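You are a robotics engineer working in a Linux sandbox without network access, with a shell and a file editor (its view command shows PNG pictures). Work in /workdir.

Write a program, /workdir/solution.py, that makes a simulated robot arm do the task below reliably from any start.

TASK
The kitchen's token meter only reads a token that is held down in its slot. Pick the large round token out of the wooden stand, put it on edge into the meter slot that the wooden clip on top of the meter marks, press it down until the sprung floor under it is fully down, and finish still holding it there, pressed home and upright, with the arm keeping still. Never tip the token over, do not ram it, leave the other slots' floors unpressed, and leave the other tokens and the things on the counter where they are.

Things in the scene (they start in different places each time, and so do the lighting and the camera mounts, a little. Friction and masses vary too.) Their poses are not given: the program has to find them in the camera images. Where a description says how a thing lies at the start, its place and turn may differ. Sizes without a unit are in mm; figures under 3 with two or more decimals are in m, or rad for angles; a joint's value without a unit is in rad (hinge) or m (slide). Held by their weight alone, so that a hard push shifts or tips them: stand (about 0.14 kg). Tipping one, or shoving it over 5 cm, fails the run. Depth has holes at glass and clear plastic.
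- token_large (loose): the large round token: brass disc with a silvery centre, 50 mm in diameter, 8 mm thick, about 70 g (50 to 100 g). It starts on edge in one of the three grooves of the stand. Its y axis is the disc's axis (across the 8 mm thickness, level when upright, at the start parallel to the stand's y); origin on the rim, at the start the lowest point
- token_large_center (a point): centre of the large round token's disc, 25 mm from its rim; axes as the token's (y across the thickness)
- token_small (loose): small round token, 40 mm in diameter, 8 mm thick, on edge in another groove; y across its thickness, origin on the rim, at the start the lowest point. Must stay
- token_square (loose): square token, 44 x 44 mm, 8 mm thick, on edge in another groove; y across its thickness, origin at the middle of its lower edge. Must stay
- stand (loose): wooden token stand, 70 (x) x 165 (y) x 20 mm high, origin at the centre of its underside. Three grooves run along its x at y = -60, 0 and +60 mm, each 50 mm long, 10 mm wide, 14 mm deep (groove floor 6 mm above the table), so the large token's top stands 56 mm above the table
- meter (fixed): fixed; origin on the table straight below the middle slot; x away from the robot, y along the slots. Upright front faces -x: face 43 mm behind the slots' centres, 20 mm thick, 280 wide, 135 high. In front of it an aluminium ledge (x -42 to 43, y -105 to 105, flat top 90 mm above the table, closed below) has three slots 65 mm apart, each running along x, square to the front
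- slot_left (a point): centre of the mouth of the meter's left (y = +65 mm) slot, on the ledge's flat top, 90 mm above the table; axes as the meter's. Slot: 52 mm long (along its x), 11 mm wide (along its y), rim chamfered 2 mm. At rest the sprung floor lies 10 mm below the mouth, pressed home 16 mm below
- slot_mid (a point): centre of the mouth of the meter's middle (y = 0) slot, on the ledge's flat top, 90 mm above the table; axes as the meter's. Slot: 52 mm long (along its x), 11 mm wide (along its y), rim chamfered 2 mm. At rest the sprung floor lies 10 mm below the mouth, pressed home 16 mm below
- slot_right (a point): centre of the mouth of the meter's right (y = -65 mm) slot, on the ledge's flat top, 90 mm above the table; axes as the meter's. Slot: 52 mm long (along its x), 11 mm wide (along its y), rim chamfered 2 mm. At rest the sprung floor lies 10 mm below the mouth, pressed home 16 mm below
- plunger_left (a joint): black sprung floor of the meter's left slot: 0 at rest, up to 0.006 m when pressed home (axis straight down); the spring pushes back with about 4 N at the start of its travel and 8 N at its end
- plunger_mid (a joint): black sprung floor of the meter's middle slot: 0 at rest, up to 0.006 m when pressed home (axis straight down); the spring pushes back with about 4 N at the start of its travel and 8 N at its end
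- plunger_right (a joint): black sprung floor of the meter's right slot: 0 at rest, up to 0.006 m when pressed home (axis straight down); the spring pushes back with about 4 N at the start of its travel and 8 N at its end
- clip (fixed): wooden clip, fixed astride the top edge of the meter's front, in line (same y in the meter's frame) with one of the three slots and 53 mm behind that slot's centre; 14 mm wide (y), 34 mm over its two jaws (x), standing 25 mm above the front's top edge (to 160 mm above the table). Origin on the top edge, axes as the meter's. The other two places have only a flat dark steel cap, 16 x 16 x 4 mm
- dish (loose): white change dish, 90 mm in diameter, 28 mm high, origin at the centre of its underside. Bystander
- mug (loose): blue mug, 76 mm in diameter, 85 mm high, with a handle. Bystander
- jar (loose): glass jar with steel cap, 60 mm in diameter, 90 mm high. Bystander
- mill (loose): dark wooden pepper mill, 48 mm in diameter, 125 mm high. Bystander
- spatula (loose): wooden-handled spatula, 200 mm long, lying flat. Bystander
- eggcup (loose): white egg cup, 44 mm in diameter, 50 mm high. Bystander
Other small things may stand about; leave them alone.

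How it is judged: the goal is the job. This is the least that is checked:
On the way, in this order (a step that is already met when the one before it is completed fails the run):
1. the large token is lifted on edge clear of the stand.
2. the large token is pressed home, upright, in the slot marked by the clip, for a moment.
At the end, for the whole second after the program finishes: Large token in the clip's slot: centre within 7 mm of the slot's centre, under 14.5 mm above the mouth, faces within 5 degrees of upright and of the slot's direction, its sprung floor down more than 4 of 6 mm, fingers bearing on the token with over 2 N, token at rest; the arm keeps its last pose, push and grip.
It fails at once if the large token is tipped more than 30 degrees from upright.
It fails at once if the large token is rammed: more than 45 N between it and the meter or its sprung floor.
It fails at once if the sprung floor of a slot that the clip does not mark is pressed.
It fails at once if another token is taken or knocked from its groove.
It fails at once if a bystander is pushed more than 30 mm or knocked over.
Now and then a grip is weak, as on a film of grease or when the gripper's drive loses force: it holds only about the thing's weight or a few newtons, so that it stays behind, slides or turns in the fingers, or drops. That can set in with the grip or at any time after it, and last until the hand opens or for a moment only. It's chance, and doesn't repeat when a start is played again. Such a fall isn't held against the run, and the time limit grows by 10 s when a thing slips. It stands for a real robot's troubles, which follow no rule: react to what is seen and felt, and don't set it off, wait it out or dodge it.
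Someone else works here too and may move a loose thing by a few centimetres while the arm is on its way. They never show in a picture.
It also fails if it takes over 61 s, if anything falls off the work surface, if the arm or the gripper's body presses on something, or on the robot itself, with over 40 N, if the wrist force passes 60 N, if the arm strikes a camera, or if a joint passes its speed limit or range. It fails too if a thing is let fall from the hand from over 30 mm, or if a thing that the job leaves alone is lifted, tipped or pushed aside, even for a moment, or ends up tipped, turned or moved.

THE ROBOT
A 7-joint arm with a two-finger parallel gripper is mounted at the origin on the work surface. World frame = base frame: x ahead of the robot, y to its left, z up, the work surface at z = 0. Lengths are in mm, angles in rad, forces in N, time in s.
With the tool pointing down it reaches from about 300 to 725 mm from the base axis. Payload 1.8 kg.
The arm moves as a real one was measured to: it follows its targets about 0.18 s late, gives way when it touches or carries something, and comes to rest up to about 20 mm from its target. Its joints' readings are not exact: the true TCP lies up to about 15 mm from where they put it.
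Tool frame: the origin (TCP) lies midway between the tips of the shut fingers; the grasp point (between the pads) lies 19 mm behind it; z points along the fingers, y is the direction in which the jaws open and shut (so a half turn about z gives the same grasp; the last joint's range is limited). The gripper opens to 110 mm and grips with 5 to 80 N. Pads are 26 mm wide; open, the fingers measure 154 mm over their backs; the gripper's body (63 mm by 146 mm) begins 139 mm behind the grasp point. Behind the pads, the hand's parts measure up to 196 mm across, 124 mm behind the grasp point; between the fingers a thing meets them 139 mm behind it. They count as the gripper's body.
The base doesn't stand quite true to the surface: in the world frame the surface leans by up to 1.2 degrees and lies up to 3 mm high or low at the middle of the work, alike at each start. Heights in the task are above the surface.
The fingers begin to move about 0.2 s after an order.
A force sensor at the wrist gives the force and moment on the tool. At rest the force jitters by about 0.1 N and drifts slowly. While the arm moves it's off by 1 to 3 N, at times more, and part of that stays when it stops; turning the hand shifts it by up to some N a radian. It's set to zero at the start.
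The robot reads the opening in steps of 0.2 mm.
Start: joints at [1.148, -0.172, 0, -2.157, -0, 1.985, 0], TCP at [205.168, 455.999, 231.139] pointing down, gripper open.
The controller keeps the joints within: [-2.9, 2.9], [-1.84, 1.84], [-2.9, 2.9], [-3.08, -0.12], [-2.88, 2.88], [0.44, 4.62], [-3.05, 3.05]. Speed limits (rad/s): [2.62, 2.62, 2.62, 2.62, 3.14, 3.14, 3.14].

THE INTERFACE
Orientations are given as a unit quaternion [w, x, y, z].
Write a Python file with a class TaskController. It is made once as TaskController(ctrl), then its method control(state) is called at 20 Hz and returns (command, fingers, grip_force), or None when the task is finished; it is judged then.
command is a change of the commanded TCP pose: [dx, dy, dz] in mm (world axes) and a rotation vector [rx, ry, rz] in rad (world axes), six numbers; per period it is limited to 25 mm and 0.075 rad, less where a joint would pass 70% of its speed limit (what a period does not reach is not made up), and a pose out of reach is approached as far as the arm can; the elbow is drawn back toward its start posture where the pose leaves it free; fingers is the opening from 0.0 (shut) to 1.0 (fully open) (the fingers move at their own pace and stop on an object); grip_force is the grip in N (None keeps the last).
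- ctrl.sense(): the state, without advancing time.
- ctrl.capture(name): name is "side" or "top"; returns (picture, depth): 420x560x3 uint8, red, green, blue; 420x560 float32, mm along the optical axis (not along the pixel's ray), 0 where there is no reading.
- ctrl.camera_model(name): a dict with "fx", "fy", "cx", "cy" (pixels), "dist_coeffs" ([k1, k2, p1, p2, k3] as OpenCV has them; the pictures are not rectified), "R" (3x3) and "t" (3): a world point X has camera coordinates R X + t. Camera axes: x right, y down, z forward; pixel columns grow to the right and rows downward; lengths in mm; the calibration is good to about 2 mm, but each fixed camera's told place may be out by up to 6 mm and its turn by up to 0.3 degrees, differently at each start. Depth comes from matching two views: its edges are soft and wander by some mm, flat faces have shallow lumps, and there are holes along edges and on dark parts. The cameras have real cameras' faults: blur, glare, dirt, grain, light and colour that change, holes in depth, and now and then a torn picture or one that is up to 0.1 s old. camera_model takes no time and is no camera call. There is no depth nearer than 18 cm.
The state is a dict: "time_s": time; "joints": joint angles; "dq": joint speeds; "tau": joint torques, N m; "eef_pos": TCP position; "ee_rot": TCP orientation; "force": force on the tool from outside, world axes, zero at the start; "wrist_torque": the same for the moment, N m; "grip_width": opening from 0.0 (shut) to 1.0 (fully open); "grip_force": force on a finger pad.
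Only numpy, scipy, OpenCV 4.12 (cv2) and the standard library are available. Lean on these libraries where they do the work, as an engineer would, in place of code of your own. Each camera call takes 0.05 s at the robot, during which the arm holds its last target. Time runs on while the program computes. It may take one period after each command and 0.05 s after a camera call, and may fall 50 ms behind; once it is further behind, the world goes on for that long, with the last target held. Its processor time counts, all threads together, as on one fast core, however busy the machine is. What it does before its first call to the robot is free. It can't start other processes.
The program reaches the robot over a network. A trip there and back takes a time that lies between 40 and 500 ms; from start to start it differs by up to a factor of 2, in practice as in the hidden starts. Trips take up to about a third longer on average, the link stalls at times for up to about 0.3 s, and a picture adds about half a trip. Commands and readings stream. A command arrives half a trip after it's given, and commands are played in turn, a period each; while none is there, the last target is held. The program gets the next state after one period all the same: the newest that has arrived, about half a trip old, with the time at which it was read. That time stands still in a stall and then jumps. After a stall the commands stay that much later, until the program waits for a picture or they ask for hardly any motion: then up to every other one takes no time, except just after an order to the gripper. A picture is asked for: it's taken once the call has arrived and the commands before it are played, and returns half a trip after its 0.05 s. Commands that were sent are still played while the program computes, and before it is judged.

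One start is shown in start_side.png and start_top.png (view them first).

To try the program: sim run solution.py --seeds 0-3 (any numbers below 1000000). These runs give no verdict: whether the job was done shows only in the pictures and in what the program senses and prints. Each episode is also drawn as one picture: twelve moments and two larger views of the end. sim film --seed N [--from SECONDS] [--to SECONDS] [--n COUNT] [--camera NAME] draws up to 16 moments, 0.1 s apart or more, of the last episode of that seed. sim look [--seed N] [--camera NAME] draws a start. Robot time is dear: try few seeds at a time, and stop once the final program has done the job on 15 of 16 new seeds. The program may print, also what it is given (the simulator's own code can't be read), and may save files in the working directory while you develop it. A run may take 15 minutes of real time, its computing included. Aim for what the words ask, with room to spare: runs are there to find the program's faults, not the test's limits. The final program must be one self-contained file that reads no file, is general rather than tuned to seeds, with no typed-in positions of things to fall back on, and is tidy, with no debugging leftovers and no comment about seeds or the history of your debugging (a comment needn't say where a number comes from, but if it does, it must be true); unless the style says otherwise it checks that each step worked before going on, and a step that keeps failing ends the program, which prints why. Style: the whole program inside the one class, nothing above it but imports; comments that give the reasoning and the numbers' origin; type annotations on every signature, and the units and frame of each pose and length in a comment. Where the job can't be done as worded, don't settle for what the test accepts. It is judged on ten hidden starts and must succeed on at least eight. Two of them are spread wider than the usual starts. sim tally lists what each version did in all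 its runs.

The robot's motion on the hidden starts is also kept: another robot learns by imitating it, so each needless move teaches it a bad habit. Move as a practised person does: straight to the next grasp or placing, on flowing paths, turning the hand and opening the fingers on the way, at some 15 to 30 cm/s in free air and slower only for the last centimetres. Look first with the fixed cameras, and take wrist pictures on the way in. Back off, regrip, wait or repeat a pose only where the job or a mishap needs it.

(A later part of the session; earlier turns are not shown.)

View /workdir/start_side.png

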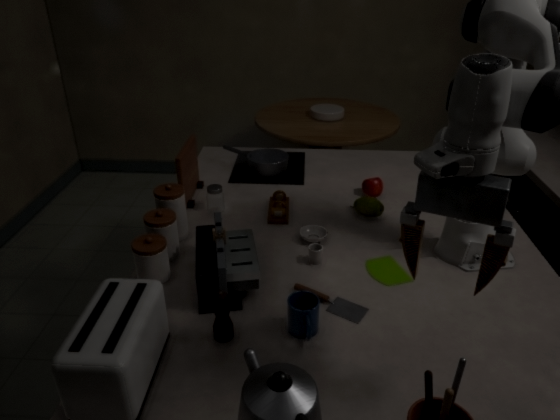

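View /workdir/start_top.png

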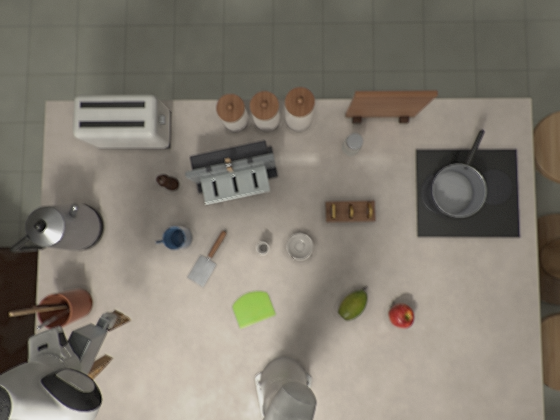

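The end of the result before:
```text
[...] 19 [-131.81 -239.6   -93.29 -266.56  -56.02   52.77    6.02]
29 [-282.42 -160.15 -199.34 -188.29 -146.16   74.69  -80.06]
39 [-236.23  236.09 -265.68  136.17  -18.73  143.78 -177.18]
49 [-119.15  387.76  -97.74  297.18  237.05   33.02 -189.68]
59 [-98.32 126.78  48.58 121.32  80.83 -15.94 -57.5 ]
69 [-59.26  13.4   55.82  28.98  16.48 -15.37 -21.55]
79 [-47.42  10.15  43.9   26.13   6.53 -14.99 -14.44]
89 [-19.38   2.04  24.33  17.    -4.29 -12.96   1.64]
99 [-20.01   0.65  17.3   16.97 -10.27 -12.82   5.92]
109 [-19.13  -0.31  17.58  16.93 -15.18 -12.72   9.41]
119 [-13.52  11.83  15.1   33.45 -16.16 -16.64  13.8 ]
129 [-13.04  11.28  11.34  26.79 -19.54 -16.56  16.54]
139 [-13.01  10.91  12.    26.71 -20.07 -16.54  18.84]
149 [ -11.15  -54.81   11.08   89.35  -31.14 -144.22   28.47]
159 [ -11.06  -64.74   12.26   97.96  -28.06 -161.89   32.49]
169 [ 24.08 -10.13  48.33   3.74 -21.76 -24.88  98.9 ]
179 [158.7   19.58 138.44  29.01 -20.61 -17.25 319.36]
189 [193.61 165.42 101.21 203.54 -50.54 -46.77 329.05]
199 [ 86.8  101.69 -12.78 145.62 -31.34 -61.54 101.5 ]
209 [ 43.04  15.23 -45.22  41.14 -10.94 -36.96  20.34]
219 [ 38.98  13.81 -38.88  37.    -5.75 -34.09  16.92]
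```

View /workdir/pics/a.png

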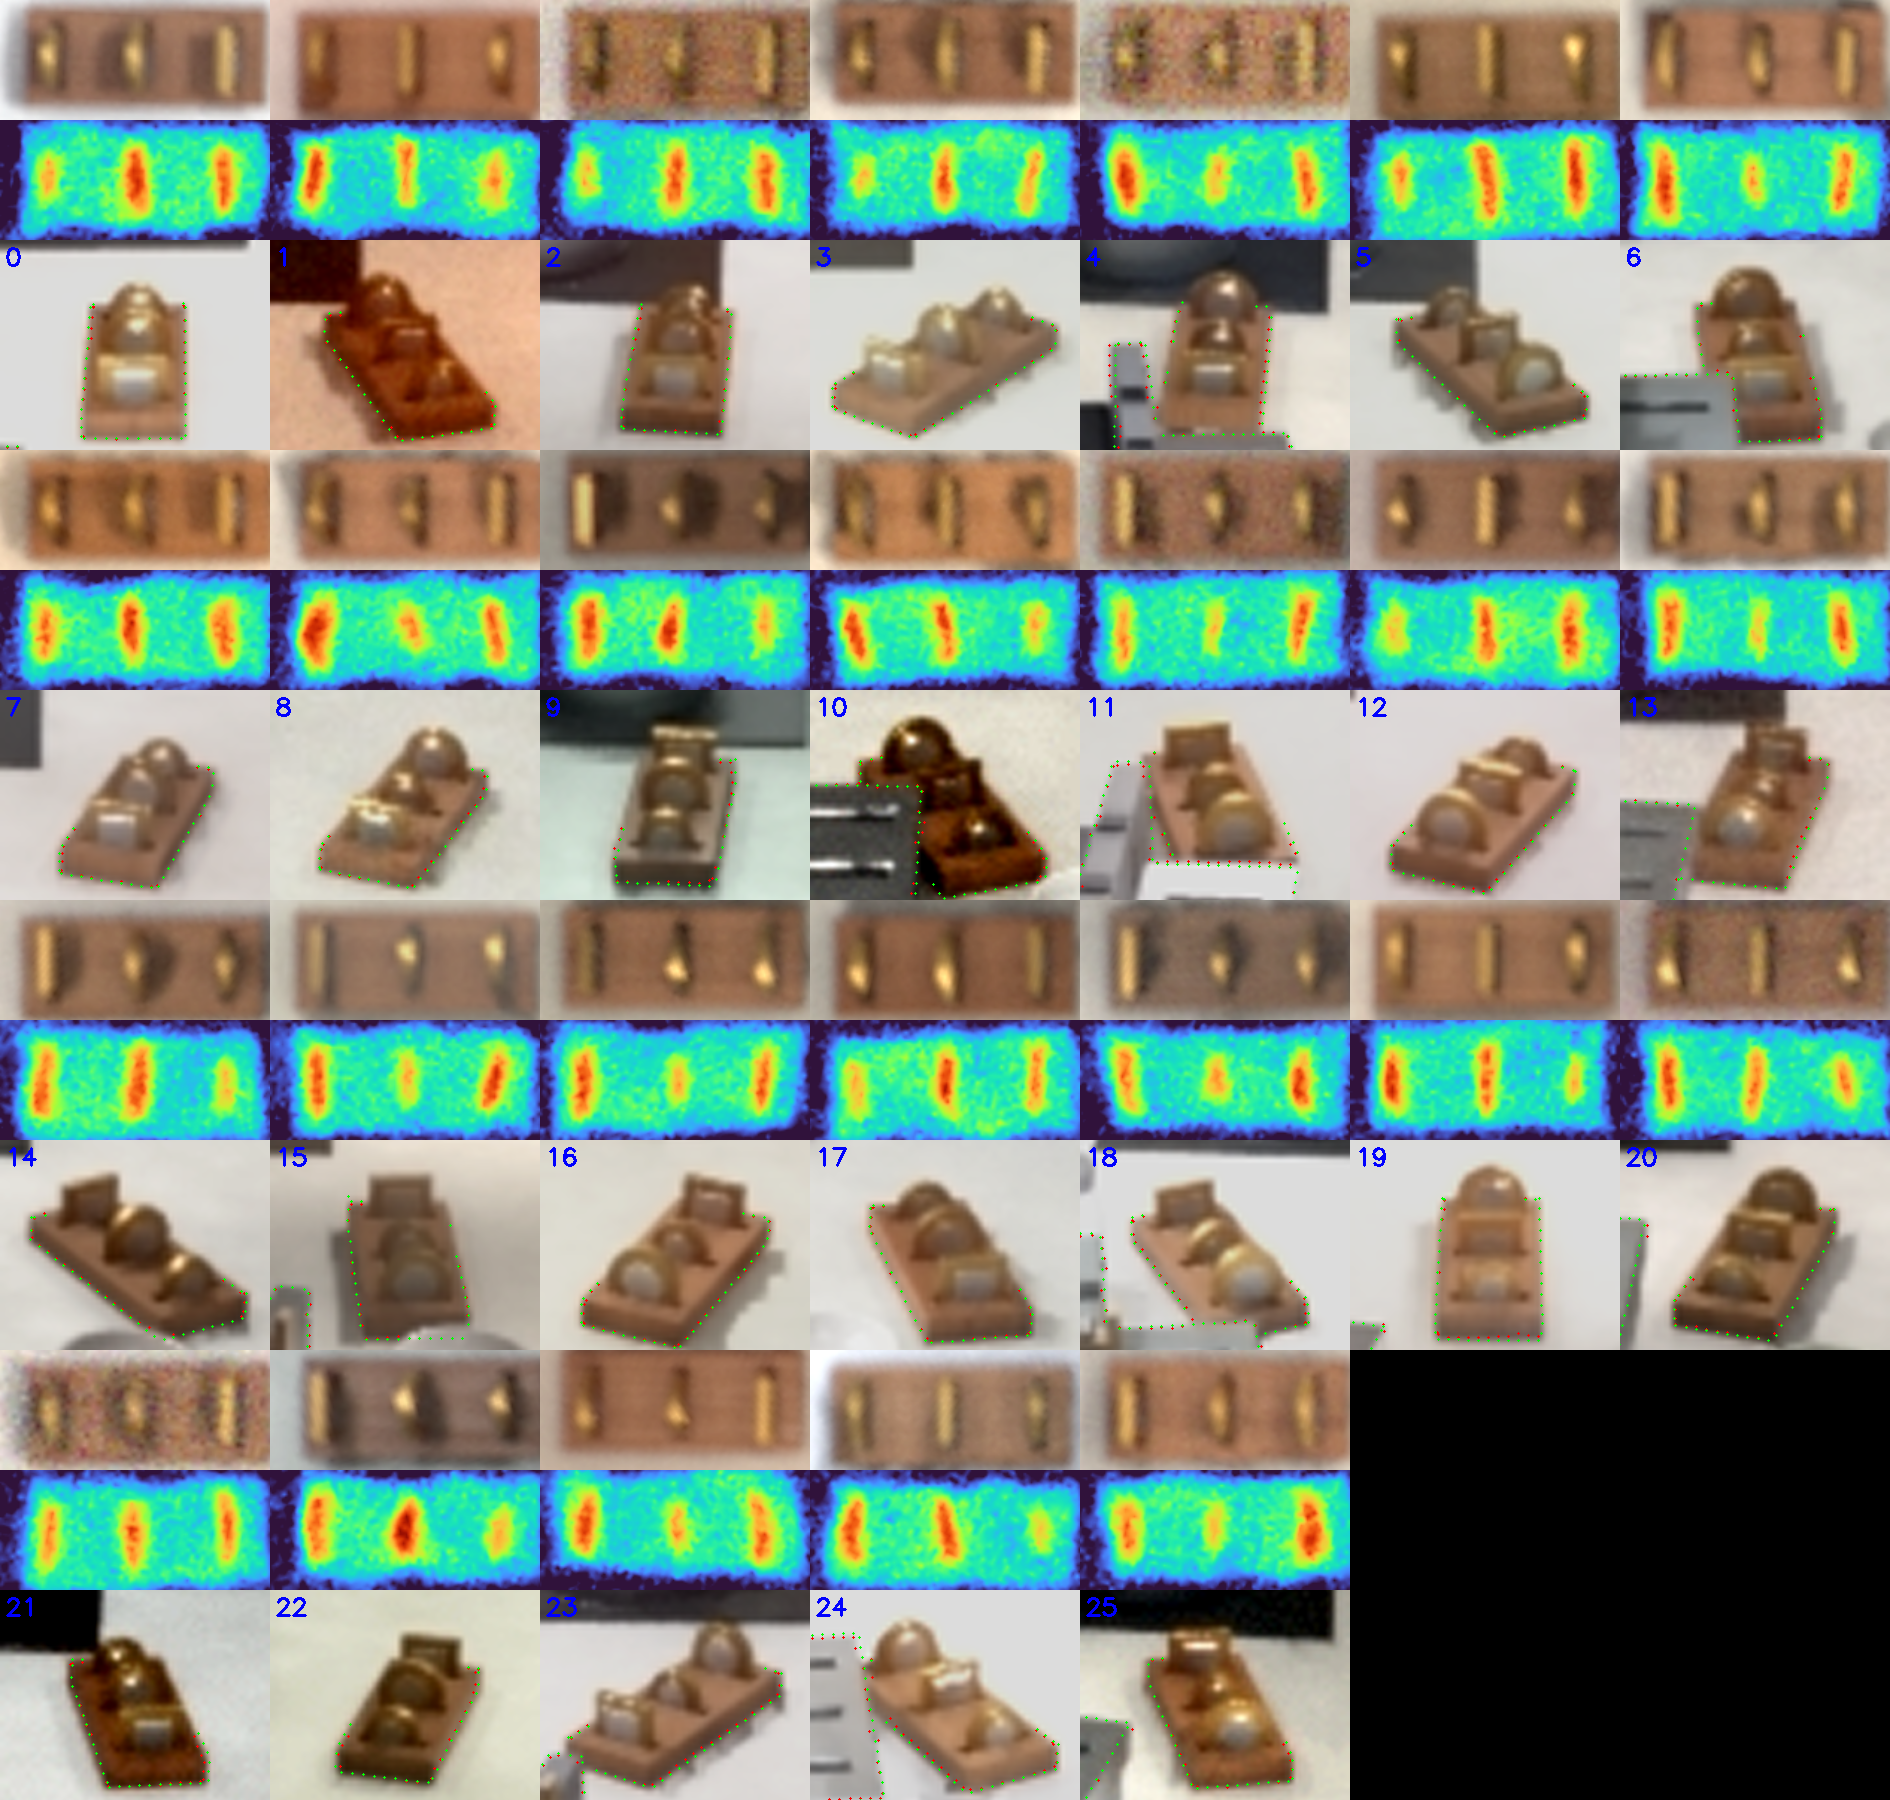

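```bash
cd /workdir; cat > solution.py <<'E'
from collections import deque
from collections.abc import Callable, Generator, Sequence
from itertools import permutations
from typing import Any

import cv2
import numpy as np
from numpy import ndarray
from scipy.ndimage import convolve1d
from scipy.spatial.transform import Rotation


class TaskController:
    """Takes the large token from its stand and holds it pressed home in the marked slot.

    The slot forgives 3.5 mm sideways, while cameras and joint readings are each out by more.
    So one Kalman filter estimates their errors together with the places of meter and stand, by
    fitting known outlines (meter, stand, hand, wrist cap, token) to the pictures. The arm is
    steered by the corrected joint readings, and the last millimetres go by force.

    Lengths are in mm, angles in rad, forces in N, picture positions in pixels (column, row).
    A "frame" is a 4x4 matrix from a thing's own axes to the world. A "pose" is six numbers: the
    true TCP's position and its rotation vector away from DOWN, both in world axes. A "solid" is
    a convex body given by its corners. A "height" is measured from the leaning work surface.
    """

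    class Failure(Exception):
        """A step that cannot be made to work; the message says why."""

    Steps = Generator[ndarray, None, Any]  # yields one pose change per period
    View = tuple[ndarray, ndarray, dict]  # picture, depth, robot state when it was taken

    PERIOD = 0.05  # s
    DOWN = np.diag([1.0, -1.0, -1.0])  # tool axes in the world: fingers down, jaws along y
    # Modified DH rows (a, d, twist in quarter turns) and the TCP's distance along the last axis.
    # They reproduce the reported TCP from the reported joints.
    LINKS = ((0, 333, 0), (0, 0, -1), (0, 316, 1), (82.5, 0, 1), (-82.5, 384, -1), (0, 0, 1),
             (88, 0, 1))
    TOOL_LENGTH = 348.3
    STROKE = 110.0  # full opening

    # From the task: y in the stand's or the meter's frame, and heights.
    GROOVES = (-60.0, 0.0, 60.0)
    SLOTS = (-65.0, 0.0, 65.0)
    RADIUS = 25.0
    LEDGE = 90.0
    IN_STAND = 6.0 + RADIUS  # height of the token's centre in its groove,
    ON_LEDGE = LEDGE + RADIUS  # standing on the ledge beside the slot,
    ON_FLOOR = ON_LEDGE - 10.0  # on the unpressed floor,
    HOME = ON_LEDGE - 16.0  # and pressed home

    OPENING = 36.0  # leaves each fingertip about midway between the token and its neighbour
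    GRIP = 50.0  # two pads at this force carry the press even at a friction of 0.2
    PRESS = 14.0  # the spring's 8 N, the sensor's 3 N error and a reserve; ramming starts at 45 N
    CRUISE = 280.0  # mm/s in free air
    TRIES = 4

    # Layout of the filter's state.
    CAMERA = {"top": slice(0, 7), "side": slice(7, 14)}  # shift (world), turn (own), depth scale
    JOINTS = slice(14, 21)  # true minus read angle
    TABLE = slice(21, 24)  # the surface's world z at (MIDDLE, 0), its slopes along x and y
    METER = slice(24, 27)  # world x, y and yaw
    STAND = slice(27, 30)  # world x, y and yaw
    HELD = slice(30, 32)  # x and z of the held token's centre in the tool frame
    SWELL = slice(32, 33)  # pixels by which glare or blur grows the outline being fitted
    MIDDLE = 500.0  # world x of the middle of the arm's reach
    # Standard deviations before anything is seen.
    SPREAD = np.array(2 * [3.5, 3.5, 3.5, 0.003, 0.003, 0.003, 0.005] + 7 * [0.007]
                      + [3, 0.02, 0.02] + 2 * [20, 20, 0.2] + [4, 4] + [0.4])
    # This arm's reading errors as fitted to pictures of eleven poses; refined in every run.
    JOINT_ERRORS = (0.003, 0.007, 0.003, -0.002, 0.025, -0.009, -0.004)

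    def __init__(self, ctrl: Any) -> None:
        cv2.setNumThreads(1)  # all threads' time is charged, so more of them gain nothing
        self.ctrl = ctrl
        self.models = {name: ctrl.camera_model(name) for name in self.CAMERA}
        self.x = np.zeros(len(self.SPREAD))
        self.x[self.JOINTS] = self.JOINT_ERRORS
        self.cov = np.diag(self.SPREAD ** 2)
        self.state: dict = {}
        self.groove = self.slot = 0.0  # y of the large token (stand frame), of the clip (meter's)
        self.obstacles = np.empty((0, 3))  # world points on everything that stands on the counter
        self.plan: deque[ndarray] = deque(maxlen=13)  # wanted poses of the last periods
        self.trims: deque[ndarray] = deque([np.zeros(6)], maxlen=9)  # corrections not yet felt
        self.opening = self.STROKE
        self.steps = self._job()

    def control(self, state: dict) -> tuple[ndarray, float, float] | None:
        self.state = state
        try:
            command = next(self.steps, None)
        except self.Failure as failure:
            print(f"Stopped: {failure}.")
            return None
        return None if command is None else (command, self.opening / self.STROKE, self.GRIP)

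    # ------------------------------------------------------------------ the job

    def _job(self) -> Steps:
        self._survey()
        self.plan.extend([self._pose()] * self.plan.maxlen)
        for _ in range(self.TRIES):
            yield from self._approach()
            if (yield from self._grasp()) and (yield from self._carry()):
                yield from self._insert()
                print("The token is held pressed home.")
                return
        raise self.Failure("the token would not stay in the fingers")

    def _approach(self) -> Steps:
        """Brings the open fingers over the token, following the stand if it has been moved."""
        self.opening = self.OPENING
        for _ in range(self.TRIES):
            above = self._at_groove(self.IN_STAND + self.RADIUS + 25)
            yield from self._move(self._route(self.plan[-1], above, 45) + [(above, 200)], 0.9)
            views = yield from self._look()
            if not self._recheck_stand(views):
                print("The stand is not seen where it was; clearing the top camera's view.")
                yield from self._stand_back()
            elif np.linalg.norm((self._at_groove(0) - above)[:2]) < 8:
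                return
        raise self.Failure("the stand is never found in the same place twice")

    def _stand_back(self) -> Steps:
        """Swings the arm about its base, out from under the top camera, to find the stand anew."""
        aside = self.plan[-1].copy()
        aside[2] = 210  # world z, above the meter's clip
        raised = aside.copy()
        # The wrist hides the counter for some 150 mm around the fingers.
        swing = -np.sign(aside[1]) * 230 / np.linalg.norm(aside[:2])
        aside[:3] = Rotation.from_euler("z", swing).apply(aside[:3])
        yield from self._move([(raised, self.CRUISE), (aside, self.CRUISE)], 0.7)
        yield from self._settle()
        for _ in range(self.TRIES):
            if self._find_stand(self._capture()):
                return
        raise self.Failure("the stand with the large token upright in it is not to be seen")

    def _grasp(self) -> Steps:
        """Grips the token's faces; returns whether it is firmly held.

        With the tips level with its centre the pads cover its whole upper half, and the tips
        are still 9 mm above the ledge when it is pressed home.
        """
        rest = self.state["force"][2]
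        goal = self._at_groove(self.IN_STAND)
        clear = self._at_groove(self.IN_STAND + self.RADIUS + 8)
        blocked = yield from self._move([(clear, 90), (goal, 60)], 0.4,
                                        lambda: self.state["force"][2] - rest > 7)
        if not blocked:
            yield from self._settle((2.5, 1.2, 2.0))
            if abs(self._pose()[2] - goal[2]) < 6:
                for _ in range(2):
                    if (yield from self._close()):
                        return True
                    yield from self._open(self.OPENING)
        print("No firm hold on the token; trying again.")
        yield from self._move([(clear, 100)], 0.3)
        return False

    def _carry(self) -> Steps:
        """Lifts the token and brings it just over the slot; returns whether it came along."""
        lifted = self.plan[-1] + [0, 0, 45, 0, 0, 0]  # its rim is above the other tokens
        # Coming in from the robot's side keeps the token away from the meter's front and clip.
        before = self._at_slot(self.ON_LEDGE + 28, x=-15)
        above = self._at_slot(self.ON_LEDGE + 12)
        legs = ([(lifted, 130)] + self._route(lifted, before, self.RADIUS + 25)
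                + [(before, self.CRUISE), (above, 80)])
        if not (yield from self._move(legs, 0.8, self._empty)):
            views = yield from self._look()
            if not self._empty():
                self._see_token(views)
                return True
        print("The token slipped from the fingers; looking for it.")
        self.opening = self.OPENING
        return False

    def _insert(self) -> Steps:
        """Lowers the token into the slot and presses it home, mending misses and slips."""
        # The chamfers catch 3.5 mm to either side, so tries 4 mm apart leave no gap.
        sidesteps = iter((0.0, 4.0, -4.0, 8.0, -8.0))
        side = 0.0  # along the meter's y
        rest = self.state["force"][2]
        for _ in range(2 * self.TRIES):
            outcome = yield from self._press(side, rest)
            if outcome == "home":
                return
            if self._empty():
                raise self.Failure("the token was lost at the slot")
            # Take the load off, then see where in the fingers the token now sits.
            eased = self.plan[-1].copy()
            eased[2] = self._pose()[2] + 6
            yield from self._move([(eased, 60)], 0.3, trim=0.0)
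            self._see_token((yield from self._look()))
            if self._token_height() > self.ON_LEDGE - 3:
                print("The token met the slot's rim; trying again.")
                side = next(sidesteps, None)
                if side is None:
                    break
                yield from self._move([(self._at_slot(self.ON_LEDGE + 8, y=side), 40)], 0.3)
            else:
                print("The token did not go home; renewing the grip in the slot.")
                yield from self._regrip(side)
        raise self.Failure("the token could not be pressed home")

    def _press(self, side: float, rest: float) -> Steps:
        """One go at the slot, `side` off its middle; `rest` is the unloaded force along world z.

        Returns "home", "blocked" (force too early) or "slid" (hand too low for the force).
        """
        def push() -> float:
            return self.state["force"][2] - rest

        def on_rim() -> bool:
            return push() > 6 and self._token_height() > self.ON_FLOOR + 4

        if self._token_height() > self.ON_LEDGE:
            yield from self._move([(self._at_slot(self.ON_LEDGE + 4, y=side), 25)], 0.2)
            yield from self._settle((3.0, 1.2, 15.0))
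        if (yield from self._move([(self._at_slot(self.HOME, y=side), 25)], 0.2, on_rim)):
            return "blocked"
        target = self.plan[-1].copy()
        steady = 0
        for _ in range(120):
            # The arm gives way like a spring, so the target sinks until the force is there.
            lacking = self.PRESS - push()
            steady = steady + 1 if lacking < 2 else 0
            if not steady:
                target[2] -= min(0.08 * lacking, 0.8)
            yield self._track(target, 0.0)
            excess = self._token_height() - self.HOME
            if excess < -4.5:  # half the fingertips' clearance is gone
                return "slid"
            if steady >= 14 or on_rim():
                return "home" if excess < 3.5 and self._firm() else "blocked"
        return "blocked"

    def _regrip(self, side: float) -> Steps:
        """Grips the token afresh where it stands in the slot, the jaws keeping it upright."""
        yield from self._open(14.0)
        self.x[self.HELD] = 0
        yield from self._move([(self._at_slot(self.ON_FLOOR, y=side), 40)], 0.2)
        yield from self._settle((3.0, 1.5, 1.5))
        yield from self._close()
        self._see_token((yield from self._look()))

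    # ------------------------------------------------------------------ hand and arm

    def _empty(self) -> bool:
        return self.state["grip_width"] * self.STROKE < 4  # half the token's thickness

    def _firm(self) -> bool:
        width = self.state["grip_width"] * self.STROKE
        return 4 < width < 11 and self.state["grip_force"] > 0.6 * self.GRIP

    def _close(self) -> Steps:
        """Shuts the fingers; returns whether they bear firmly on something token-thick."""
        self.opening = 0.0
        firm = 0
        for _ in range(35):
            yield self._track(self.plan[-1], 0.0)
            firm = firm + 1 if self._firm() else 0
            if firm == 2:
                return True
        return False

    def _open(self, width: float) -> Steps:
        self.opening = width
        for _ in range(35):
            yield self._track(self.plan[-1], 0.0)
            if self.state["grip_width"] * self.STROKE > width - 1:
                return
        raise self.Failure("the fingers do not open")

    def _route(self, start: ndarray, goal: ndarray, room: float) -> list[tuple[ndarray, float]]:
        """Legs between two poses that keep the TCP `room` above whatever stands in the way."""
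        line = (goal - start)[:2]
        length = np.linalg.norm(line) + 1e-6
        offsets = self.obstacles[:, :2] - start[:2]
        share = np.clip(offsets @ line / length ** 2, 0, 1)
        needed = self.obstacles[:, 2] + room
        # 45 mm to either side: the token's radius, and the 20 mm that the arm may stray.
        in_way = ((np.linalg.norm(offsets - np.outer(share, line), axis=1) < 45)
                  & (needed > start[2] + share * (goal[2] - start[2])))
        if not in_way.any():
            return []
        legs = []
        for end in (share[in_way].min() - 70 / length, share[in_way].max() + 70 / length):
            via = start + np.clip(end, 0, 1) * (goal - start)
            via[2] = max(via[2], needed[in_way].max())
            legs.append((via, self.CRUISE))
        return legs

    def _move(self, legs: Sequence[tuple[ndarray, float]], blend: float,
              stop: Callable[[], bool] | None = None, trim: float = 1.0) -> Steps:
        """Runs through legs (end pose, mm/s); returns whether `stop` cut the motion short.

        Averaging the path over `blend` seconds rounds its corners and eases both its ends.
        """
        poses = np.array([self.plan[-1]] + [pose for pose, _ in legs])
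        change = np.diff(poses, axis=0)
        spans = np.maximum(np.linalg.norm(change[:, :3], axis=1) / [speed for _, speed in legs],
                           np.linalg.norm(change[:, 3:], axis=1) / 1.0)  # turn at up to 1 rad/s
        times = np.r_[0, np.cumsum(spans + 1e-6)]
        ticks = np.arange(-blend / 2, times[-1] + blend / 2, self.PERIOD) + self.PERIOD
        path = np.column_stack([np.interp(ticks, times, column) for column in poses.T])
        window = np.hanning(2 * round(blend / self.PERIOD / 2) + 1)
        for pose in convolve1d(path, window / window.sum(), axis=0, mode="nearest"):
            if stop is not None and stop():
                return True
            yield self._track(pose, trim)
        return False

    def _settle(self, within: tuple[float, float, float] | None = None) -> Steps:
        """Waits, 2.5 s at most, until the TCP is slow and `within` its goal along the tool axes."""
        for _ in range(50):
            joints = self.state["joints"] + self.x[self.JOINTS]
            tool = self._arm(joints)
            ahead = self._arm(joints + self.state["dq"] * self.PERIOD)
            speed = abs((ahead - tool)[:3, 3] @ tool[:3, :3]) / self.PERIOD
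            miss = abs((self.plan[-1][:3] - tool[:3, 3]) @ tool[:3, :3])
            if within is None:
                if speed.max() < 8 and miss.max() < 20:
                    return
            elif (miss + 0.15 * speed < within).all():
                return
            yield self._track(self.plan[-1], 1.0)

    def _track(self, pose: ndarray, trim: float) -> ndarray:
        """The command that moves the target on to `pose` and trims away the arm's own error.

        Link and arm make the readings trail the plan by a varying 0.25 to 0.65 s, so the error
        is taken to the nearest point of that stretch of the plan, less the trims still under way.
        """
        past = np.array(self.plan)[:-4]
        past = np.linspace(past[:-1], past[1:], 6).reshape(-1, 6)
        errors = past - self._pose()
        error = errors[np.linalg.norm(errors[:, :3], axis=1).argmin()]
        # Errors at speed come from inertia and pass by themselves, so the gain fades with speed.
        travel = np.linalg.norm((pose - self.plan[0])[:3])
        gain = 0.3 * trim / (1 + (travel / 40) ** 4)
        self.trims.append(gain * (error - np.sum(self.trims, axis=0)))
        last = self.plan[-1]
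        turn = Rotation.from_rotvec(pose[3:] + self.trims[-1][3:]) * Rotation.from_rotvec(-last[3:])
        self.plan.append(pose.copy())
        return np.r_[(pose - last + self.trims[-1])[:3], turn.as_rotvec()]

    # ------------------------------------------------------------------ frames and shapes

    def _arm(self, joints: ndarray) -> ndarray:
        """The tool's frame at these joint angles."""
        frame = np.eye(4)
        for (a, d, sin_twist), angle in zip(self.LINKS, joints):
            c, s, cos_twist = np.cos(angle), np.sin(angle), 1 - abs(sin_twist)
            frame = frame @ [[c, -s, 0, a],
                             [s * cos_twist, c * cos_twist, -sin_twist, -sin_twist * d],
                             [s * sin_twist, c * sin_twist, cos_twist, cos_twist * d],
                             [0, 0, 0, 1]]
        frame[:3, 3] += self.TOOL_LENGTH * frame[:3, 2]
        return frame

    def _tool(self, state: dict, x: ndarray) -> ndarray:
        """The tool's true frame for a robot state and a filter state."""
        return self._arm(state["joints"] + x[self.JOINTS])

    def _token(self, state: dict, x: ndarray) -> ndarray:
        """The held token's frame: origin at its centre, axes as the tool's."""
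        frame = self._tool(state, x)
        frame[:3, 3] += frame[:3, [0, 2]] @ x[self.HELD]
        return frame

    def _standing(self, thing: slice, x: ndarray) -> ndarray:
        """The frame of the meter or the stand, which lean with the surface."""
        level, slope_x, slope_y = x[self.TABLE]
        at_x, at_y, yaw = x[thing]
        frame = np.eye(4)
        frame[:3, :3] = Rotation.from_euler("XYZ", [slope_y, -slope_x, yaw]).as_matrix()
        frame[:3, 3] = at_x, at_y, level + slope_x * (at_x - self.MIDDLE) + slope_y * at_y
        return frame

    def _meter(self, x: ndarray) -> ndarray:
        return self._standing(self.METER, x)

    def _stand(self, x: ndarray) -> ndarray:
        return self._standing(self.STAND, x)

    def _height(self, points: ndarray, x: ndarray) -> ndarray:
        """Heights of world points."""
        level, slope_x, slope_y = x[self.TABLE]
        return points @ [-slope_x, -slope_y, 1] + slope_x * self.MIDDLE - level

    def _token_height(self) -> float:
        """Height of the token's centre, provided it has not slid since it was last seen."""
        return float(self._height(self._token(self.state, self.x)[:3, 3], self.x))

    def _pose(self) -> ndarray:
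        tool = self._tool(self.state, self.x)
        return np.r_[tool[:3, 3], Rotation.from_matrix(tool[:3, :3] @ self.DOWN).as_rotvec()]

    def _square_to(self, frame: ndarray, point: Sequence[float]) -> ndarray:
        """The pose with the TCP at a point of a frame, fingers down its z, jaws along its y."""
        return np.r_[self._place(frame, np.array(point)),
                     Rotation.from_matrix(frame[:3, :3]).as_rotvec()]

    def _at_groove(self, height: float) -> ndarray:
        """The pose with the TCP at this height over the large token's groove."""
        return self._square_to(self._stand(self.x), (0, self.groove, height))

    def _at_slot(self, height: float, x: float = 0.0, y: float = 0.0) -> ndarray:
        """The pose with the token's centre at this height, (x, y) off the slot in meter axes."""
        held_x, held_z = self.x[self.HELD]
        return self._square_to(self._meter(self.x), (x - held_x, self.slot + y, height + held_z))

    @staticmethod
    def _place(frame: ndarray, points: ndarray) -> ndarray:
        """World positions of points given in a frame."""
        return points @ frame[:3, :3].T + frame[:3, 3]

    @staticmethod
    def _grid(xs: Sequence[float], ys: Sequence[float], zs: Sequence[float]) -> ndarray:
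        """All points with these coordinates; two of each make a box."""
        return np.stack(np.meshgrid(xs, ys, zs, indexing="ij"), -1).reshape(-1, 3).astype(float)

    @staticmethod
    def _disc(radius: float) -> ndarray:
        """A round token about its centre, y across its thickness."""
        angles = np.linspace(0, 2 * np.pi, 24, endpoint=False)
        return np.array([[radius * np.cos(a), y, radius * np.sin(a)]
                         for a in angles for y in (-4, 4)])

    def _meter_solids(self) -> list[ndarray]:
        """The ledge's top and the upright front, in the meter's frame."""
        return [self._grid((-42, 43), (-105, 105), (self.LEDGE,)),
                self._grid((43, 63), (-140, 140), (0, 135))]

    def _hand_solids(self, state: dict) -> list[ndarray]:
        """Body, fingers and finger mounts in the tool frame, as measured in pictures."""
        pad = state["grip_width"] * self.STROKE / 2 + 1
        profile = ((0, -0.8), (1.1, -0.8), (22.6, -45), (34.3, -80), (38.4, -118), (0, -125))
        finger = np.array([[x, pad + back, z] for x in (-12.4, 12.4) for back, z in profile])
        mount = self._grid((-13.9, 13.9), (pad + 12, pad + 41.1), (-120.8, -144.8))
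        body = self._grid((-23.4, 23.4), (-72.3, 72.3), (-160.4, -230.6))
        return [body, finger, mount, finger * [1, -1, 1], mount * [1, -1, 1]]

    # ------------------------------------------------------------------ looking

    def _capture(self) -> dict[str, View]:
        views = {}
        for name in self.CAMERA:
            picture, depth = self.ctrl.capture(name)
            depth = np.where(depth > 0, depth, cv2.medianBlur(depth, 5))  # fills small holes
            views[name] = picture.astype(np.float32), depth, self.ctrl.sense()
        return views

    def _survey(self) -> None:
        """Finds surface, meter, clip, stand and token while the arm is still out of the way."""
        prior = self.x, self.cov
        for _ in range(2 * self.TRIES):
            self.x, self.cov = prior[0].copy(), prior[1].copy()
            views = self._capture()
            for name, (_, depth, _) in views.items():
                self._level(name, depth)
            if self._find_meter(views) and self._find_stand(views):
                self._see_hand(views["side"])
                return
        raise self.Failure("the meter, its clip or the large token could not be made out")

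    def _look(self) -> Steps:
        """Lets the arm come to rest, measures where the hand truly is, and returns the views."""
        for _ in range(2):
            yield from self._settle()
            views = self._capture()
            if all([self._see_hand(views["side"]), self._see_cap(views["top"])]):
                break
        return views

    def _level(self, name: str, depth: ndarray) -> None:
        """Fits the surface to one camera's depth within the arm's reach."""
        rows, columns = np.mgrid[4:depth.shape[0]:8, 4:depth.shape[1]:8]
        samples = np.stack([columns, rows, cv2.medianBlur(depth, 5)[rows, columns]], -1)
        points = self._unproject(name, samples, self.x)
        samples = samples[(abs(self._height(points, self.x)) < 25) & (points[..., 0] > 150)
                          & (np.linalg.norm(points, axis=-1) < 800)]
        heights, slopes = self._linearise(
            lambda x: self._height(self._unproject(name, samples, x), x))
        step, self.cov = self._solve(slopes, -heights, np.full(len(heights), 5.0 ** -2), 3.0)
        self.x = self.x + step

    def _find_meter(self, views: dict[str, View]) -> bool:
        """Places the meter by its ledge and picks the slot behind which the clip stands."""
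        heights = self._height(self._cloud("top", views["top"][1]), self.x)
        if not self._find_top(self.METER, abs(heights - self.LEDGE) < 14, (85, 210, self.LEDGE)):
            return False
        if not all(self._fit(name, picture, self._meter_solids(), self._meter, 4)
                   for name, (picture, _, _) in views.items()):
            return False
        # The slots look dark up to half way through their chamfers.
        slots = [self._grid((-27, 27), (y - 6.5, y + 6.5), (self.LEDGE - 1,)) for y in self.SLOTS]
        self._fit("top", views["top"][0], slots, self._meter, 0)
        tint = self._tint("top", views["top"])
        scores = []
        for y in self.SLOTS:
            top = self._grid(np.arange(38, 69, 2), y + np.arange(-4, 5, 2), (155,))
            pixels = self._project("top", self._place(self._meter(self.x), top), self.x)
            # The clip is both higher and warmer in colour than a cap; each cue adds about 1.
            scores.append(np.median(self._sample(heights, pixels)) / 15
                          + np.mean(self._sample(tint, pixels) @ [1, 0, -1]) / 0.2)
        self.slot = self.SLOTS[np.argmax(scores)]
        return np.diff(np.sort(scores))[-1] > 0.4

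    def _find_stand(self, views: dict[str, View]) -> bool:
        """Places the stand, a low wood-coloured block, and notes what else is on the counter."""
        cloud = self._cloud("top", views["top"][1])
        heights = self._height(cloud, self.x)
        wooden = self._tint("top", views["top"]) @ [1, 0, -1] > 0.1
        if not self._find_top(self.STAND, wooden & (heights > 8) & (heights < 70), (70, 165, 20)):
            return False
        if not self._see_stand("top", views["top"], 3):
            return False
        self._see_stand("side", views["side"], 2)
        # Above the tokens and below the arm.
        self.obstacles = cloud[(heights > 65) & (heights < 175) & (cloud[..., 0] > 250)]
        return self._pick_groove(views, heights)

    def _find_top(self, thing: slice, mask: ndarray, size: tuple[float, float, float]) -> bool:
        """Roughly places a thing by its top, of `size` (x, y, height), in a top-camera mask."""
        xs, ys = np.arange(200, 850, 4), np.arange(-600, 600, 4)  # world, around the arm's reach
        points = self._grid(xs, ys, (0,))
        points[:, 2] = size[2] - self._height(points, self.x)
        plan = self._sample(mask, self._project("top", points, self.x).reshape(len(xs), -1, 2))
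        dx, dy = np.mgrid[-132:133:4, -132:133:4]
        best = 0.0
        for yaw in np.radians(np.arange(-88, 90, 4)):
            c, s = np.cos(yaw), np.sin(yaw)
            beyond = np.maximum(abs(c * dx + s * dy) - size[0] / 2,
                                abs(c * dy - s * dx) - size[1] / 2)
            inside, border = beyond < 0, (beyond > 0) & (beyond < 12)
            score = cv2.filter2D(plan, -1, inside / inside.sum() - border / border.sum(),
                                 borderType=cv2.BORDER_CONSTANT)
            if score.max() > best:
                best = score.max()
                self.x[thing] = *points[score.argmax(), :2], yaw
        self._forget(thing)
        return best > 0.55  # 1 is a full rectangle with an empty border

    def _pick_groove(self, views: dict[str, View], heights: ndarray) -> bool:
        """Decides which groove holds the large token; returns whether that is beyond doubt.

        The tokens are under three pixels thick and no one cue is safe, so three are added up.
        """
        stand = self._stand(self.x)
        # Large, small, square: the solid in its groove, and how far it can lie off along x.
        kinds = ((self._disc(25) + [0, 0, 31], 2), (self._disc(20) + [0, 0, 26], 6),
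                 (self._grid((-22, 22), (-4, 4), (6, 50)), 2))
        tall, uneven, outline = np.zeros(3), np.zeros(3), np.zeros((3, 3))
        for i, y in enumerate(self.GROOVES):
            strip = self._grid(np.arange(-18, 19, 2), y + np.arange(-6, 7, 2), (48,))
            pixels = self._project("top", self._place(stand, strip), self.x).reshape(19, 7, 2)
            tall[i] = np.clip(self._sample(heights, pixels), 15, 60).mean()
            # A flat top is evenly lit, a round rim is not.
            shine = self._sample(views["top"][0], pixels)[:, 2:5, :2].mean((1, 2))
            uneven[i] = np.convolve(shine, np.ones(3) / 3, "valid").std() / shine.mean()
            for k, (solid, play) in enumerate(kinds):
                outline[i, k] = max(
                    self._crest(views["side"][0], self._place(stand, solid + [x, y, 0]))
                    for x in range(-play, play + 1, 2))
        self.cues = tall, uneven, outline
        score = (np.outer(tall, [0.4, -0.4, 0.2]) + np.outer(uneven, [0, 0, -40]) + outline)
        totals = np.full(3, -np.inf)
        for order in permutations(range(3)):
            totals[order[0]] = max(totals[order[0]], score[order, range(3)].sum())
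        self.groove = self.GROOVES[totals.argmax()]
        return np.diff(np.sort(totals))[-1] > 1

    def _crest(self, picture: ndarray, solid: ndarray) -> float:
        """How clearly the side picture has an edge along the upper outline of a world solid."""
        mix, pixels, normals = self._outline("side", [solid])
        upper = self._height(mix @ solid, self.x) > 32
        pixels, normals = pixels[upper, None], normals[upper]
        across = self._contrast(picture, pixels, normals)
        along = self._contrast(picture, pixels, normals[:, ::-1] * [1, -1])
        return float(np.mean(np.sqrt(across) - np.sqrt(along)))

    def _see_stand(self, name: str, view: View, reach: int) -> bool:
        """Fits the stand's outline where neither the tokens nor anything taller hides it."""
        stand = self._stand(self.x)
        tokens = [self._place(stand, self._grid((-20, 20), (y - 4, y + 4), (25, 54)))
                  for y in self.GROOVES]
        taller = (self._height(self._cloud(name, view[1]), self.x) > 65) & (view[1] > 0)
        hidden = self._mask(name, tokens) + cv2.dilate(taller.astype(np.uint8), np.ones((5, 5)))
        block = self._grid((-35, 35), (-82.5, 82.5), (0, 20))
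        return self._fit(name, self._tint(name, view), [block], self._stand, reach, hidden, 0.6)

    def _recheck_stand(self, views: dict[str, View]) -> bool:
        """Places the stand afresh from the side, since the arm now hides it from above."""
        self._forget(self.STAND)
        return any(self._see_stand("side", views["side"], reach) for reach in (1, 16))

    def _see_hand(self, view: View) -> bool:
        """Fits the hand's outline in the side picture."""
        picture, _, state = view
        tool = self._tool(state, self.x)
        # The wrist with its handle, and a held token, interrupt the outline (tool frame).
        wrist = np.vstack([self._grid((-40, 40), (-40, 40), (-240, -420)),
                           [[88, 45, -255], [45, 88, -255]]])
        covers = [wrist] if self.opening > 0 else [wrist, self._disc(self.RADIUS)]
        hidden = self._mask("side", [self._place(tool, solid) for solid in covers])
        return self._fit("side", picture, self._hand_solids(state),
                         lambda x: self._tool(state, x), 7, hidden)

    def _see_cap(self, view: View) -> bool:
        """Fits the wrist's dark cap in the top picture: it fixes y, which the side view can't."""
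        picture, _, state = view
        angles = np.linspace(0, 2 * np.pi, 24, endpoint=False)
        # Its rim as measured in pictures, in the tool frame with the last joint at zero.
        rim = np.c_[32.5 * np.cos(angles) - 1.4, 33.9 * np.sin(angles) - 0.3,
                    0.5 * np.cos(angles) - 1.4 * np.cos(2 * angles) - 422.8]
        return self._fit("top", picture, [rim],
                         lambda x: self._arm(np.r_[(state["joints"] + x[self.JOINTS])[:6], 0]), 5)

    def _see_token(self, views: dict[str, View]) -> bool:
        """Measures in the side picture where the token sits between the fingers."""
        picture, _, state = views["side"]
        tool = self._tool(state, self.x)
        hidden = self._mask("side", [self._place(tool, s) for s in self._hand_solids(state)])
        self._forget(self.HELD)
        return self._fit("side", picture, [self._disc(self.RADIUS)],
                         lambda x: self._token(state, x), 5, hidden)

    # ------------------------------------------------------------------ fitting outlines

    def _fit(self, name: str, picture: ndarray, solids: list[ndarray],
             frame: Callable[[ndarray], ndarray], reach: int, hidden: ndarray | None = None,
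             needed: float = 0.4) -> bool:
        """Updates the filter so that the solids' outline lies on the picture's edges.

        `frame` places the solids for a filter state; the outline is sought within `reach` pixels.
        Nothing is changed, and False returned, unless the share `needed` of it finds an edge.
        """
        placed = [self._place(frame(self.x), solid) for solid in solids]
        mix, pixels, normals = self._outline(name, placed, hidden)
        if len(pixels) < 8:
            return False
        corners = np.vstack(solids)
        _, slopes = self._linearise(lambda x: np.sum(
            (mix @ self._project(name, self._place(frame(x), corners), x)) * normals, axis=1))
        slopes[:, self.SWELL] = 1
        self._forget(self.SWELL)
        # Slide the outline as a whole first; the root keeps a few glaring edges from deciding.
        shifts = np.mgrid[-reach:reach + 1, -reach:reach + 1].reshape(2, -1).T
        support = np.sqrt(self._contrast(picture, pixels[:, None] + shifts, normals)).mean(0)
        expected = normals @ shifts[support.argmax()]
        step = None
        for span in (2.5, 2.0, 1.5):
            offsets, weights = self._edges(picture, pixels + expected[:, None] * normals,
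                                           normals, span)
            found = expected + offsets
            step, cov = self._solve(slopes, found, weights, 0.6, step)
            expected = slopes @ step
        self.quality = np.mean((abs(found - expected) < 0.7) & (weights > 0.2))
        self.dbg = name, pixels + expected[:, None] * normals, pixels + found[:, None] * normals, weights
        self.surprise = step @ np.linalg.solve(self.cov, step)
        if self.quality < needed:
            return False
        self.x, self.cov = self.x + step, cov
        return True

    def _outline(self, name: str, solids: list[ndarray],
                 hidden: ndarray | None = None) -> tuple[ndarray, ndarray, ndarray]:
        """Samples the joint outline of world solids every two pixels, outside the mask `hidden`.

        Returns the samples as weights on the solids' corners, as pixels, and their outward normals.
        """
        corners = self._project(name, np.vstack(solids), self.x)
        unit = np.eye(len(corners))
        mix, normals, first = [], [], 0
        for solid in solids:
            own = corners[first:first + len(solid)].astype(np.float32)
            hull = first + cv2.convexHull(own, returnPoints=False)[:, 0]
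            first += len(solid)
            for a, b in zip(hull, np.roll(hull, -1)):
                du, dv = corners[b] - corners[a]
                length = np.hypot(du, dv)
                count = round(length / 2)
                for k in range(count):
                    mix.append(unit[a] + (k + 0.5) / count * (unit[b] - unit[a]))
                    normals.append((dv / length, -du / length))
        mix, normals = np.array(mix), np.array(normals)
        pixels = mix @ corners
        keep = self._sample(self._mask(name, solids), pixels + 2 * normals) < 0.05
        if hidden is not None:
            for offset in (-1, 1):
                keep &= self._sample(hidden, pixels + offset * normals) < 0.05
        return mix[keep], pixels[keep], normals[keep]

    def _edges(self, picture: ndarray, pixels: ndarray, normals: ndarray,
               span: float) -> tuple[ndarray, ndarray]:
        """Offset of the strongest edge within `span` pixels along each normal, and its weight."""
        offsets = np.arange(-span, span + 0.01, 0.125)
        contrast = self._contrast(picture, pixels[:, None] + offsets[:, None] * normals[:, None],
                                  normals)
        contrast = cv2.GaussianBlur(contrast, (13, 1), 3, borderType=cv2.BORDER_REPLICATE)
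        best, strength = contrast.argmax(1), contrast.max(1) ** 2
        is_peak = (best > 0) & (best < len(offsets) - 1)
        return offsets[best], is_peak * strength / (strength + np.median(strength) / 4 + 1e-9)

    def _contrast(self, picture: ndarray, pixels: ndarray, normals: ndarray) -> ndarray:
        """Colour difference over 1.5 pixels along each normal, at a row of pixels per normal."""
        half = 0.75 * normals[:, None]
        return np.linalg.norm(self._sample(picture, pixels + half)
                              - self._sample(picture, pixels - half), axis=-1)

    def _linearise(self, measure: Callable[[ndarray], ndarray]) -> tuple[ndarray, ndarray]:
        """A measurement's predicted values and their slopes against the filter's state."""
        values = measure(self.x)
        return values, np.column_stack([(measure(self.x + nudge) - values) / nudge.max()
                                        for nudge in np.diag(self.SPREAD * 1e-3)])

    def _solve(self, slopes: ndarray, errors: ndarray, weights: ndarray, outlier: float,
               step: ndarray | None = None) -> tuple[ndarray, ndarray]:
        """Kalman step and new covariance, discounting what stays more than `outlier` off."""
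        prior = np.linalg.inv(self.cov)
        for _ in range(6):
            misfit = 0 if step is None else (errors - slopes @ step) / outlier
            weighted = slopes.T * (weights / (1 + misfit ** 2))
            cov = np.linalg.inv(prior + weighted @ slopes)
            step = cov @ weighted @ errors
        return step, cov

    def _forget(self, part: slice) -> None:
        """Makes a part of the state as uncertain as it was before anything was seen."""
        self.cov[part, :] = self.cov[:, part] = 0
        self.cov[part, part] = np.diag(self.SPREAD[part] ** 2)

    # ------------------------------------------------------------------ cameras

    def _camera(self, name: str, x: ndarray) -> tuple[ndarray, ndarray]:
        """Corrected camera: the matrix from world directions to pixels, and its world position.

        Both cameras report zero distortion, so a pinhole describes them.
        """
        model, error = self.models[name], x[self.CAMERA[name]]
        lens = np.array([[model["fx"], 0, model["cx"]], [0, model["fy"], model["cy"]], [0, 0, 1]])
        return (lens @ cv2.Rodrigues(error[3:6])[0] @ model["R"],
                error[:3] - model["R"].T @ model["t"])

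    def _project(self, name: str, points: ndarray, x: ndarray) -> ndarray:
        """Pixels of world points."""
        matrix, centre = self._camera(name, x)
        rays = (points - centre) @ matrix.T
        return rays[..., :2] / rays[..., 2:]

    def _unproject(self, name: str, samples: ndarray, x: ndarray) -> ndarray:
        """World points of (column, row, depth) samples."""
        matrix, centre = self._camera(name, x)
        rays = samples.astype(float)
        rays[..., :2] *= rays[..., 2:]
        return rays @ (np.linalg.inv(matrix).T * (1 + x[self.CAMERA[name]][6])) + centre

    def _cloud(self, name: str, depth: ndarray) -> ndarray:
        """The world point of every pixel; holes land on the camera, far above the counter."""
        rows, columns = np.indices(depth.shape)
        return self._unproject(name, np.dstack([columns, rows, depth]), self.x)

    def _tint(self, name: str, view: View) -> ndarray:
        """The picture's colour relative to the pale counter's, in which shadows hardly show."""
        picture, depth, _ = view
        counter = abs(self._height(self._cloud(name, depth)[::4, ::4], self.x)) < 5
        balanced = picture / (np.median(picture[::4, ::4][counter], axis=0) + 1)
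        grey = balanced.mean(2, keepdims=True)
        return cv2.GaussianBlur((balanced - grey) / (0.5 + grey), (0, 0), 0.7)

    def _mask(self, name: str, solids: list[ndarray]) -> ndarray:
        """A picture that is 1 where world solids appear."""
        mask = np.zeros((420, 560), np.float32)
        for solid in solids:
            sixteenths = np.round(self._project(name, solid, self.x) * 16).astype(np.int32)
            cv2.fillConvexPoly(mask, cv2.convexHull(sixteenths), 1, shift=4)
        return mask

    @staticmethod
    def _sample(picture: ndarray, pixels: ndarray) -> ndarray:
        """The picture interpolated at a list or a table of pixels."""
        table = pixels.astype(np.float32).reshape(len(pixels), -1, 2)
        values = cv2.remap(np.asarray(picture, np.float32), table, None, cv2.INTER_LINEAR,
                           borderMode=cv2.BORDER_REPLICATE)
        return values.reshape(pixels.shape[:-1] + picture.shape[2:])
E
cat > off.py <<'E'
from u import *
from solution import TaskController as T
from itertools import permutations
import time
lab='SLQ LQS SLQ SLQ LSQ SQL LSQ SLQ LSQ QLS LQS QSL SQL QSL QLS QSL QSL SLQ QSL LQS LQS SLQ QLS LSQ LQS QSL'.split()
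class C:
    def __init__(s,d,k): s.d=d;s.s=d['shots'][0];s.k=k
    def camera_model(s,n):return s.d[n+'_m']
    def capture(s,n):return s.s[n if n=='side' else s.k]
    def sense(s):return s.s['st']
class D(T):
    TRIES=1
    def _fit(s,*a):
        r=super()._fit(*a);s.q.append('%.2f/%d'%(s.quality,s.surprise));return r
cu=[]
for f,l in zip(sorted(glob.glob('data/[se]*.pkl')),lab):
    d=pickle.load(open(f,'rb'));c=D(C(d,'top'));c.q=[];t=time.time()
    try:c._survey()
    except T.Failure as e:print('FAIL')
    o=[l.index(k) for k in'LSQ'];ta,un,ou=c.cues;ou=ou[o]
    print(f[5:14],'%.2f'%(time.time()-t),c.q[:6],c.slot,T.GROOVES[o[0]]==c.groove,ta[o[0]]-ta[o[1:]],un[o],np.array([ou[0,0]+ou[k,k]-ou[0,k]-ou[k,0] for k in(1,2)]))
    s=d['shots'][0]
    if 'top2' in s:
        a,b=[s[k][0].mean(2) for k in('top','top2')];sh=[cv2.phaseCorrelate(a[r:r+60],b[r:r+60])[0][0] for r in range(60,420,60)]
        if np.abs(sh).max()>.6:print('  tear',np.array(sh))
E
OMP_NUM_THREADS=1 python3 off.py
```

```text
e1_121731 0.39 ['0.69/2', '0.85/1', '0.93/0', '0.96/2', '1.00/1', '0.73/0'] 0.0 True [11.72  3.47] [0.17 0.21 0.01] [7.01 4.44]
e1_122005 0.36 ['0.86/0', '0.73/2', '0.95/0', '0.97/1', '1.00/1', '0.79/0'] 65.0 True [4.94 5.58] [0.14 0.21 0.01] [1.43 1.9 ]
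e1_122413 0.36 ['0.58/0', '0.79/1', '0.92/0', '0.93/1', '0.97/1', '0.78/0'] 0.0 True [10.66 -0.01] [0.19 0.16 0.03] [0.98 0.72]
e2_120166 0.39 ['0.82/0', '0.66/4', '1.00/1', '0.94/1', '1.00/1', '0.86/0'] -65.0 True [12.05  5.34] [0.09 0.17 0.02] [8.26 3.78]
e2_122286 0.39 ['0.56/0', '0.57/4', '0.97/2', '0.83/1', '0.83/1', '0.74/1'] 65.0 True [9.65 3.56] [0.16 0.16 0.03] [3.65 2.97]
e2_122729 0.39 ['0.81/0', '0.70/2', '0.97/1', '0.97/1', '1.00/2', '0.91/1'] 0.0 True [9.68 1.23] [0.28 0.25 0.04] [4.34 4.74]
s_119848. 0.36 ['0.88/0', '0.68/1', '1.00/0', '0.86/0', '0.92/1', '0.81/0'] 0.0 True [10.76  3.94] [0.09 0.16 0.02] [7.89 6.58]
s_121205. 0.35 ['0.84/0', '0.81/1', '0.98/1', '1.00/1', '1.00/1', '0.82/0'] -65.0 True [2.67 0.2 ] [0.14 0.16 0.02] [7.07 3.55]
s_121402. 0.36 ['0.82/0', '0.77/2', '0.95/1', '0.97/0', '1.00/2', '0.85/0'] -65.0 True [12.51  5.38] [0.12 0.11 0.01] [7.28 4.61]
s_121844. 0.34 ['0.85/0', '0.53/2', '0.98/2', '1.00/1', '0.85/3', '0.85/0'] 65.0 True [ 6.91 -1.08] [0.21 0.21 0.02] [3.11 5.4 ]
s_122007. 0.35 ['0.83/0', '0.71/1', '0.92/3', '0.94/0', '0.91/0', '0.76/0'] 65.0 True [7.84 0.26] [0.11 0.16 0.02] [3.41 3.82]
s_122043. 0.35 ['0.57/0', '0.75/0', '0.85/3', '0.99/0', '0.99/0', '0.86/1'] 65.0 True [6.19 0.72] [0.16 0.25 0.02] [3.1  3.18]
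s_122584. 0.37 ['0.85/0', '0.66/0', '0.97/2', '0.97/0', '0.97/2', '0.85/1'] 65.0 True [8.09 0.17] [0.18 0.25 0.02] [7.51 3.22]
s_122999. 0.37 ['0.62/0', '0.77/1', '1.00/1', '0.89/1', '1.00/1', '0.78/1'] -65.0 True [ 6.9  -0.97] [0.12 0.16 0.03] [1.29 3.82]
s_123147. 0.38 ['0.84/0', '0.77/1', '0.98/0', '1.00/2', '0.91/3', '0.89/0'] 0.0 True [9.81 1.35] [0.2  0.24 0.01] [6.73 6.65]
s_123258. 0.38 ['0.70/0', '0.76/5', '1.00/0', '1.00/0', '0.82/0', '0.78/0'] -65.0 True [ 7.69 -0.53] [0.25 0.25 0.03] [0.14 4.26]
s_123401. 0.36 ['0.85/0', '0.72/0', '1.00/0', '0.99/0', '1.00/1', '0.84/1'] -65.0 True [ 6.69 -2.88] [0.34 0.39 0.02] [2.36 6.01]
s_123633. 0.37 ['0.89/0', '0.82/2', '0.93/1', '0.99/1', '1.00/1', '0.87/0'] 65.0 True [7.59 3.69] [0.35 0.28 0.01] [8.68 3.91]
s_123810. 0.36 ['0.72/0', '0.83/0', '0.97/1', '0.84/0', '0.81/2', '0.85/0'] 0.0 True [ 1.29 -2.53] [0.16 0.26 0.04] [4.27 6.55]
s_123871. 0.36 ['0.70/0', '0.78/3', '0.98/0', '0.99/0', '0.84/1', '0.75/0'] -65.0 True [11.45  2.44] [0.16 0.24 0.01] [6.24 5.39]
s_123900. 0.37 ['0.83/0', '0.71/0', '0.97/1', '0.91/0', '1.00/2', '0.86/0'] 0.0 True [6.52 3.26] [0.27 0.28 0.03] [7.16 6.49]
s_123903. 0.37 ['0.73/0', '0.77/0', '0.92/0', '0.94/1', '1.00/1', '0.82/0'] 65.0 True [4.2  2.01] [0.14 0.14 0.02] [2.83 1.18]
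s_124333. 0.37 ['0.58/0', '0.79/0', '0.97/1', '0.94/0', '0.93/1', '0.86/0'] 0.0 True [13.35  5.43] [0.34 0.27 0.04] [2.62 5.17]
s_124763. 0.36 ['0.90/0', '0.78/2', '1.00/0', '0.98/0', '1.00/4', '0.90/1'] -65.0 True [7.96 0.97] [0.2  0.23 0.01] [5.52 3.97]
s_124816. 0.35 ['0.75/1', '0.76/2', '0.93/1', '0.99/1', '0.96/3', '0.77/1'] -65.0 True [13.02  0.35] [0.12 0.14 0.02] [5.79 4.37]
s_125335. 0.36 ['0.81/0', '0.73/3', '0.98/0', '0.96/0', '1.00/0', '0.84/0'] 0.0 True [10.29  3.7 ] [0.08 0.12 0.04] [0.74 2.77]
```

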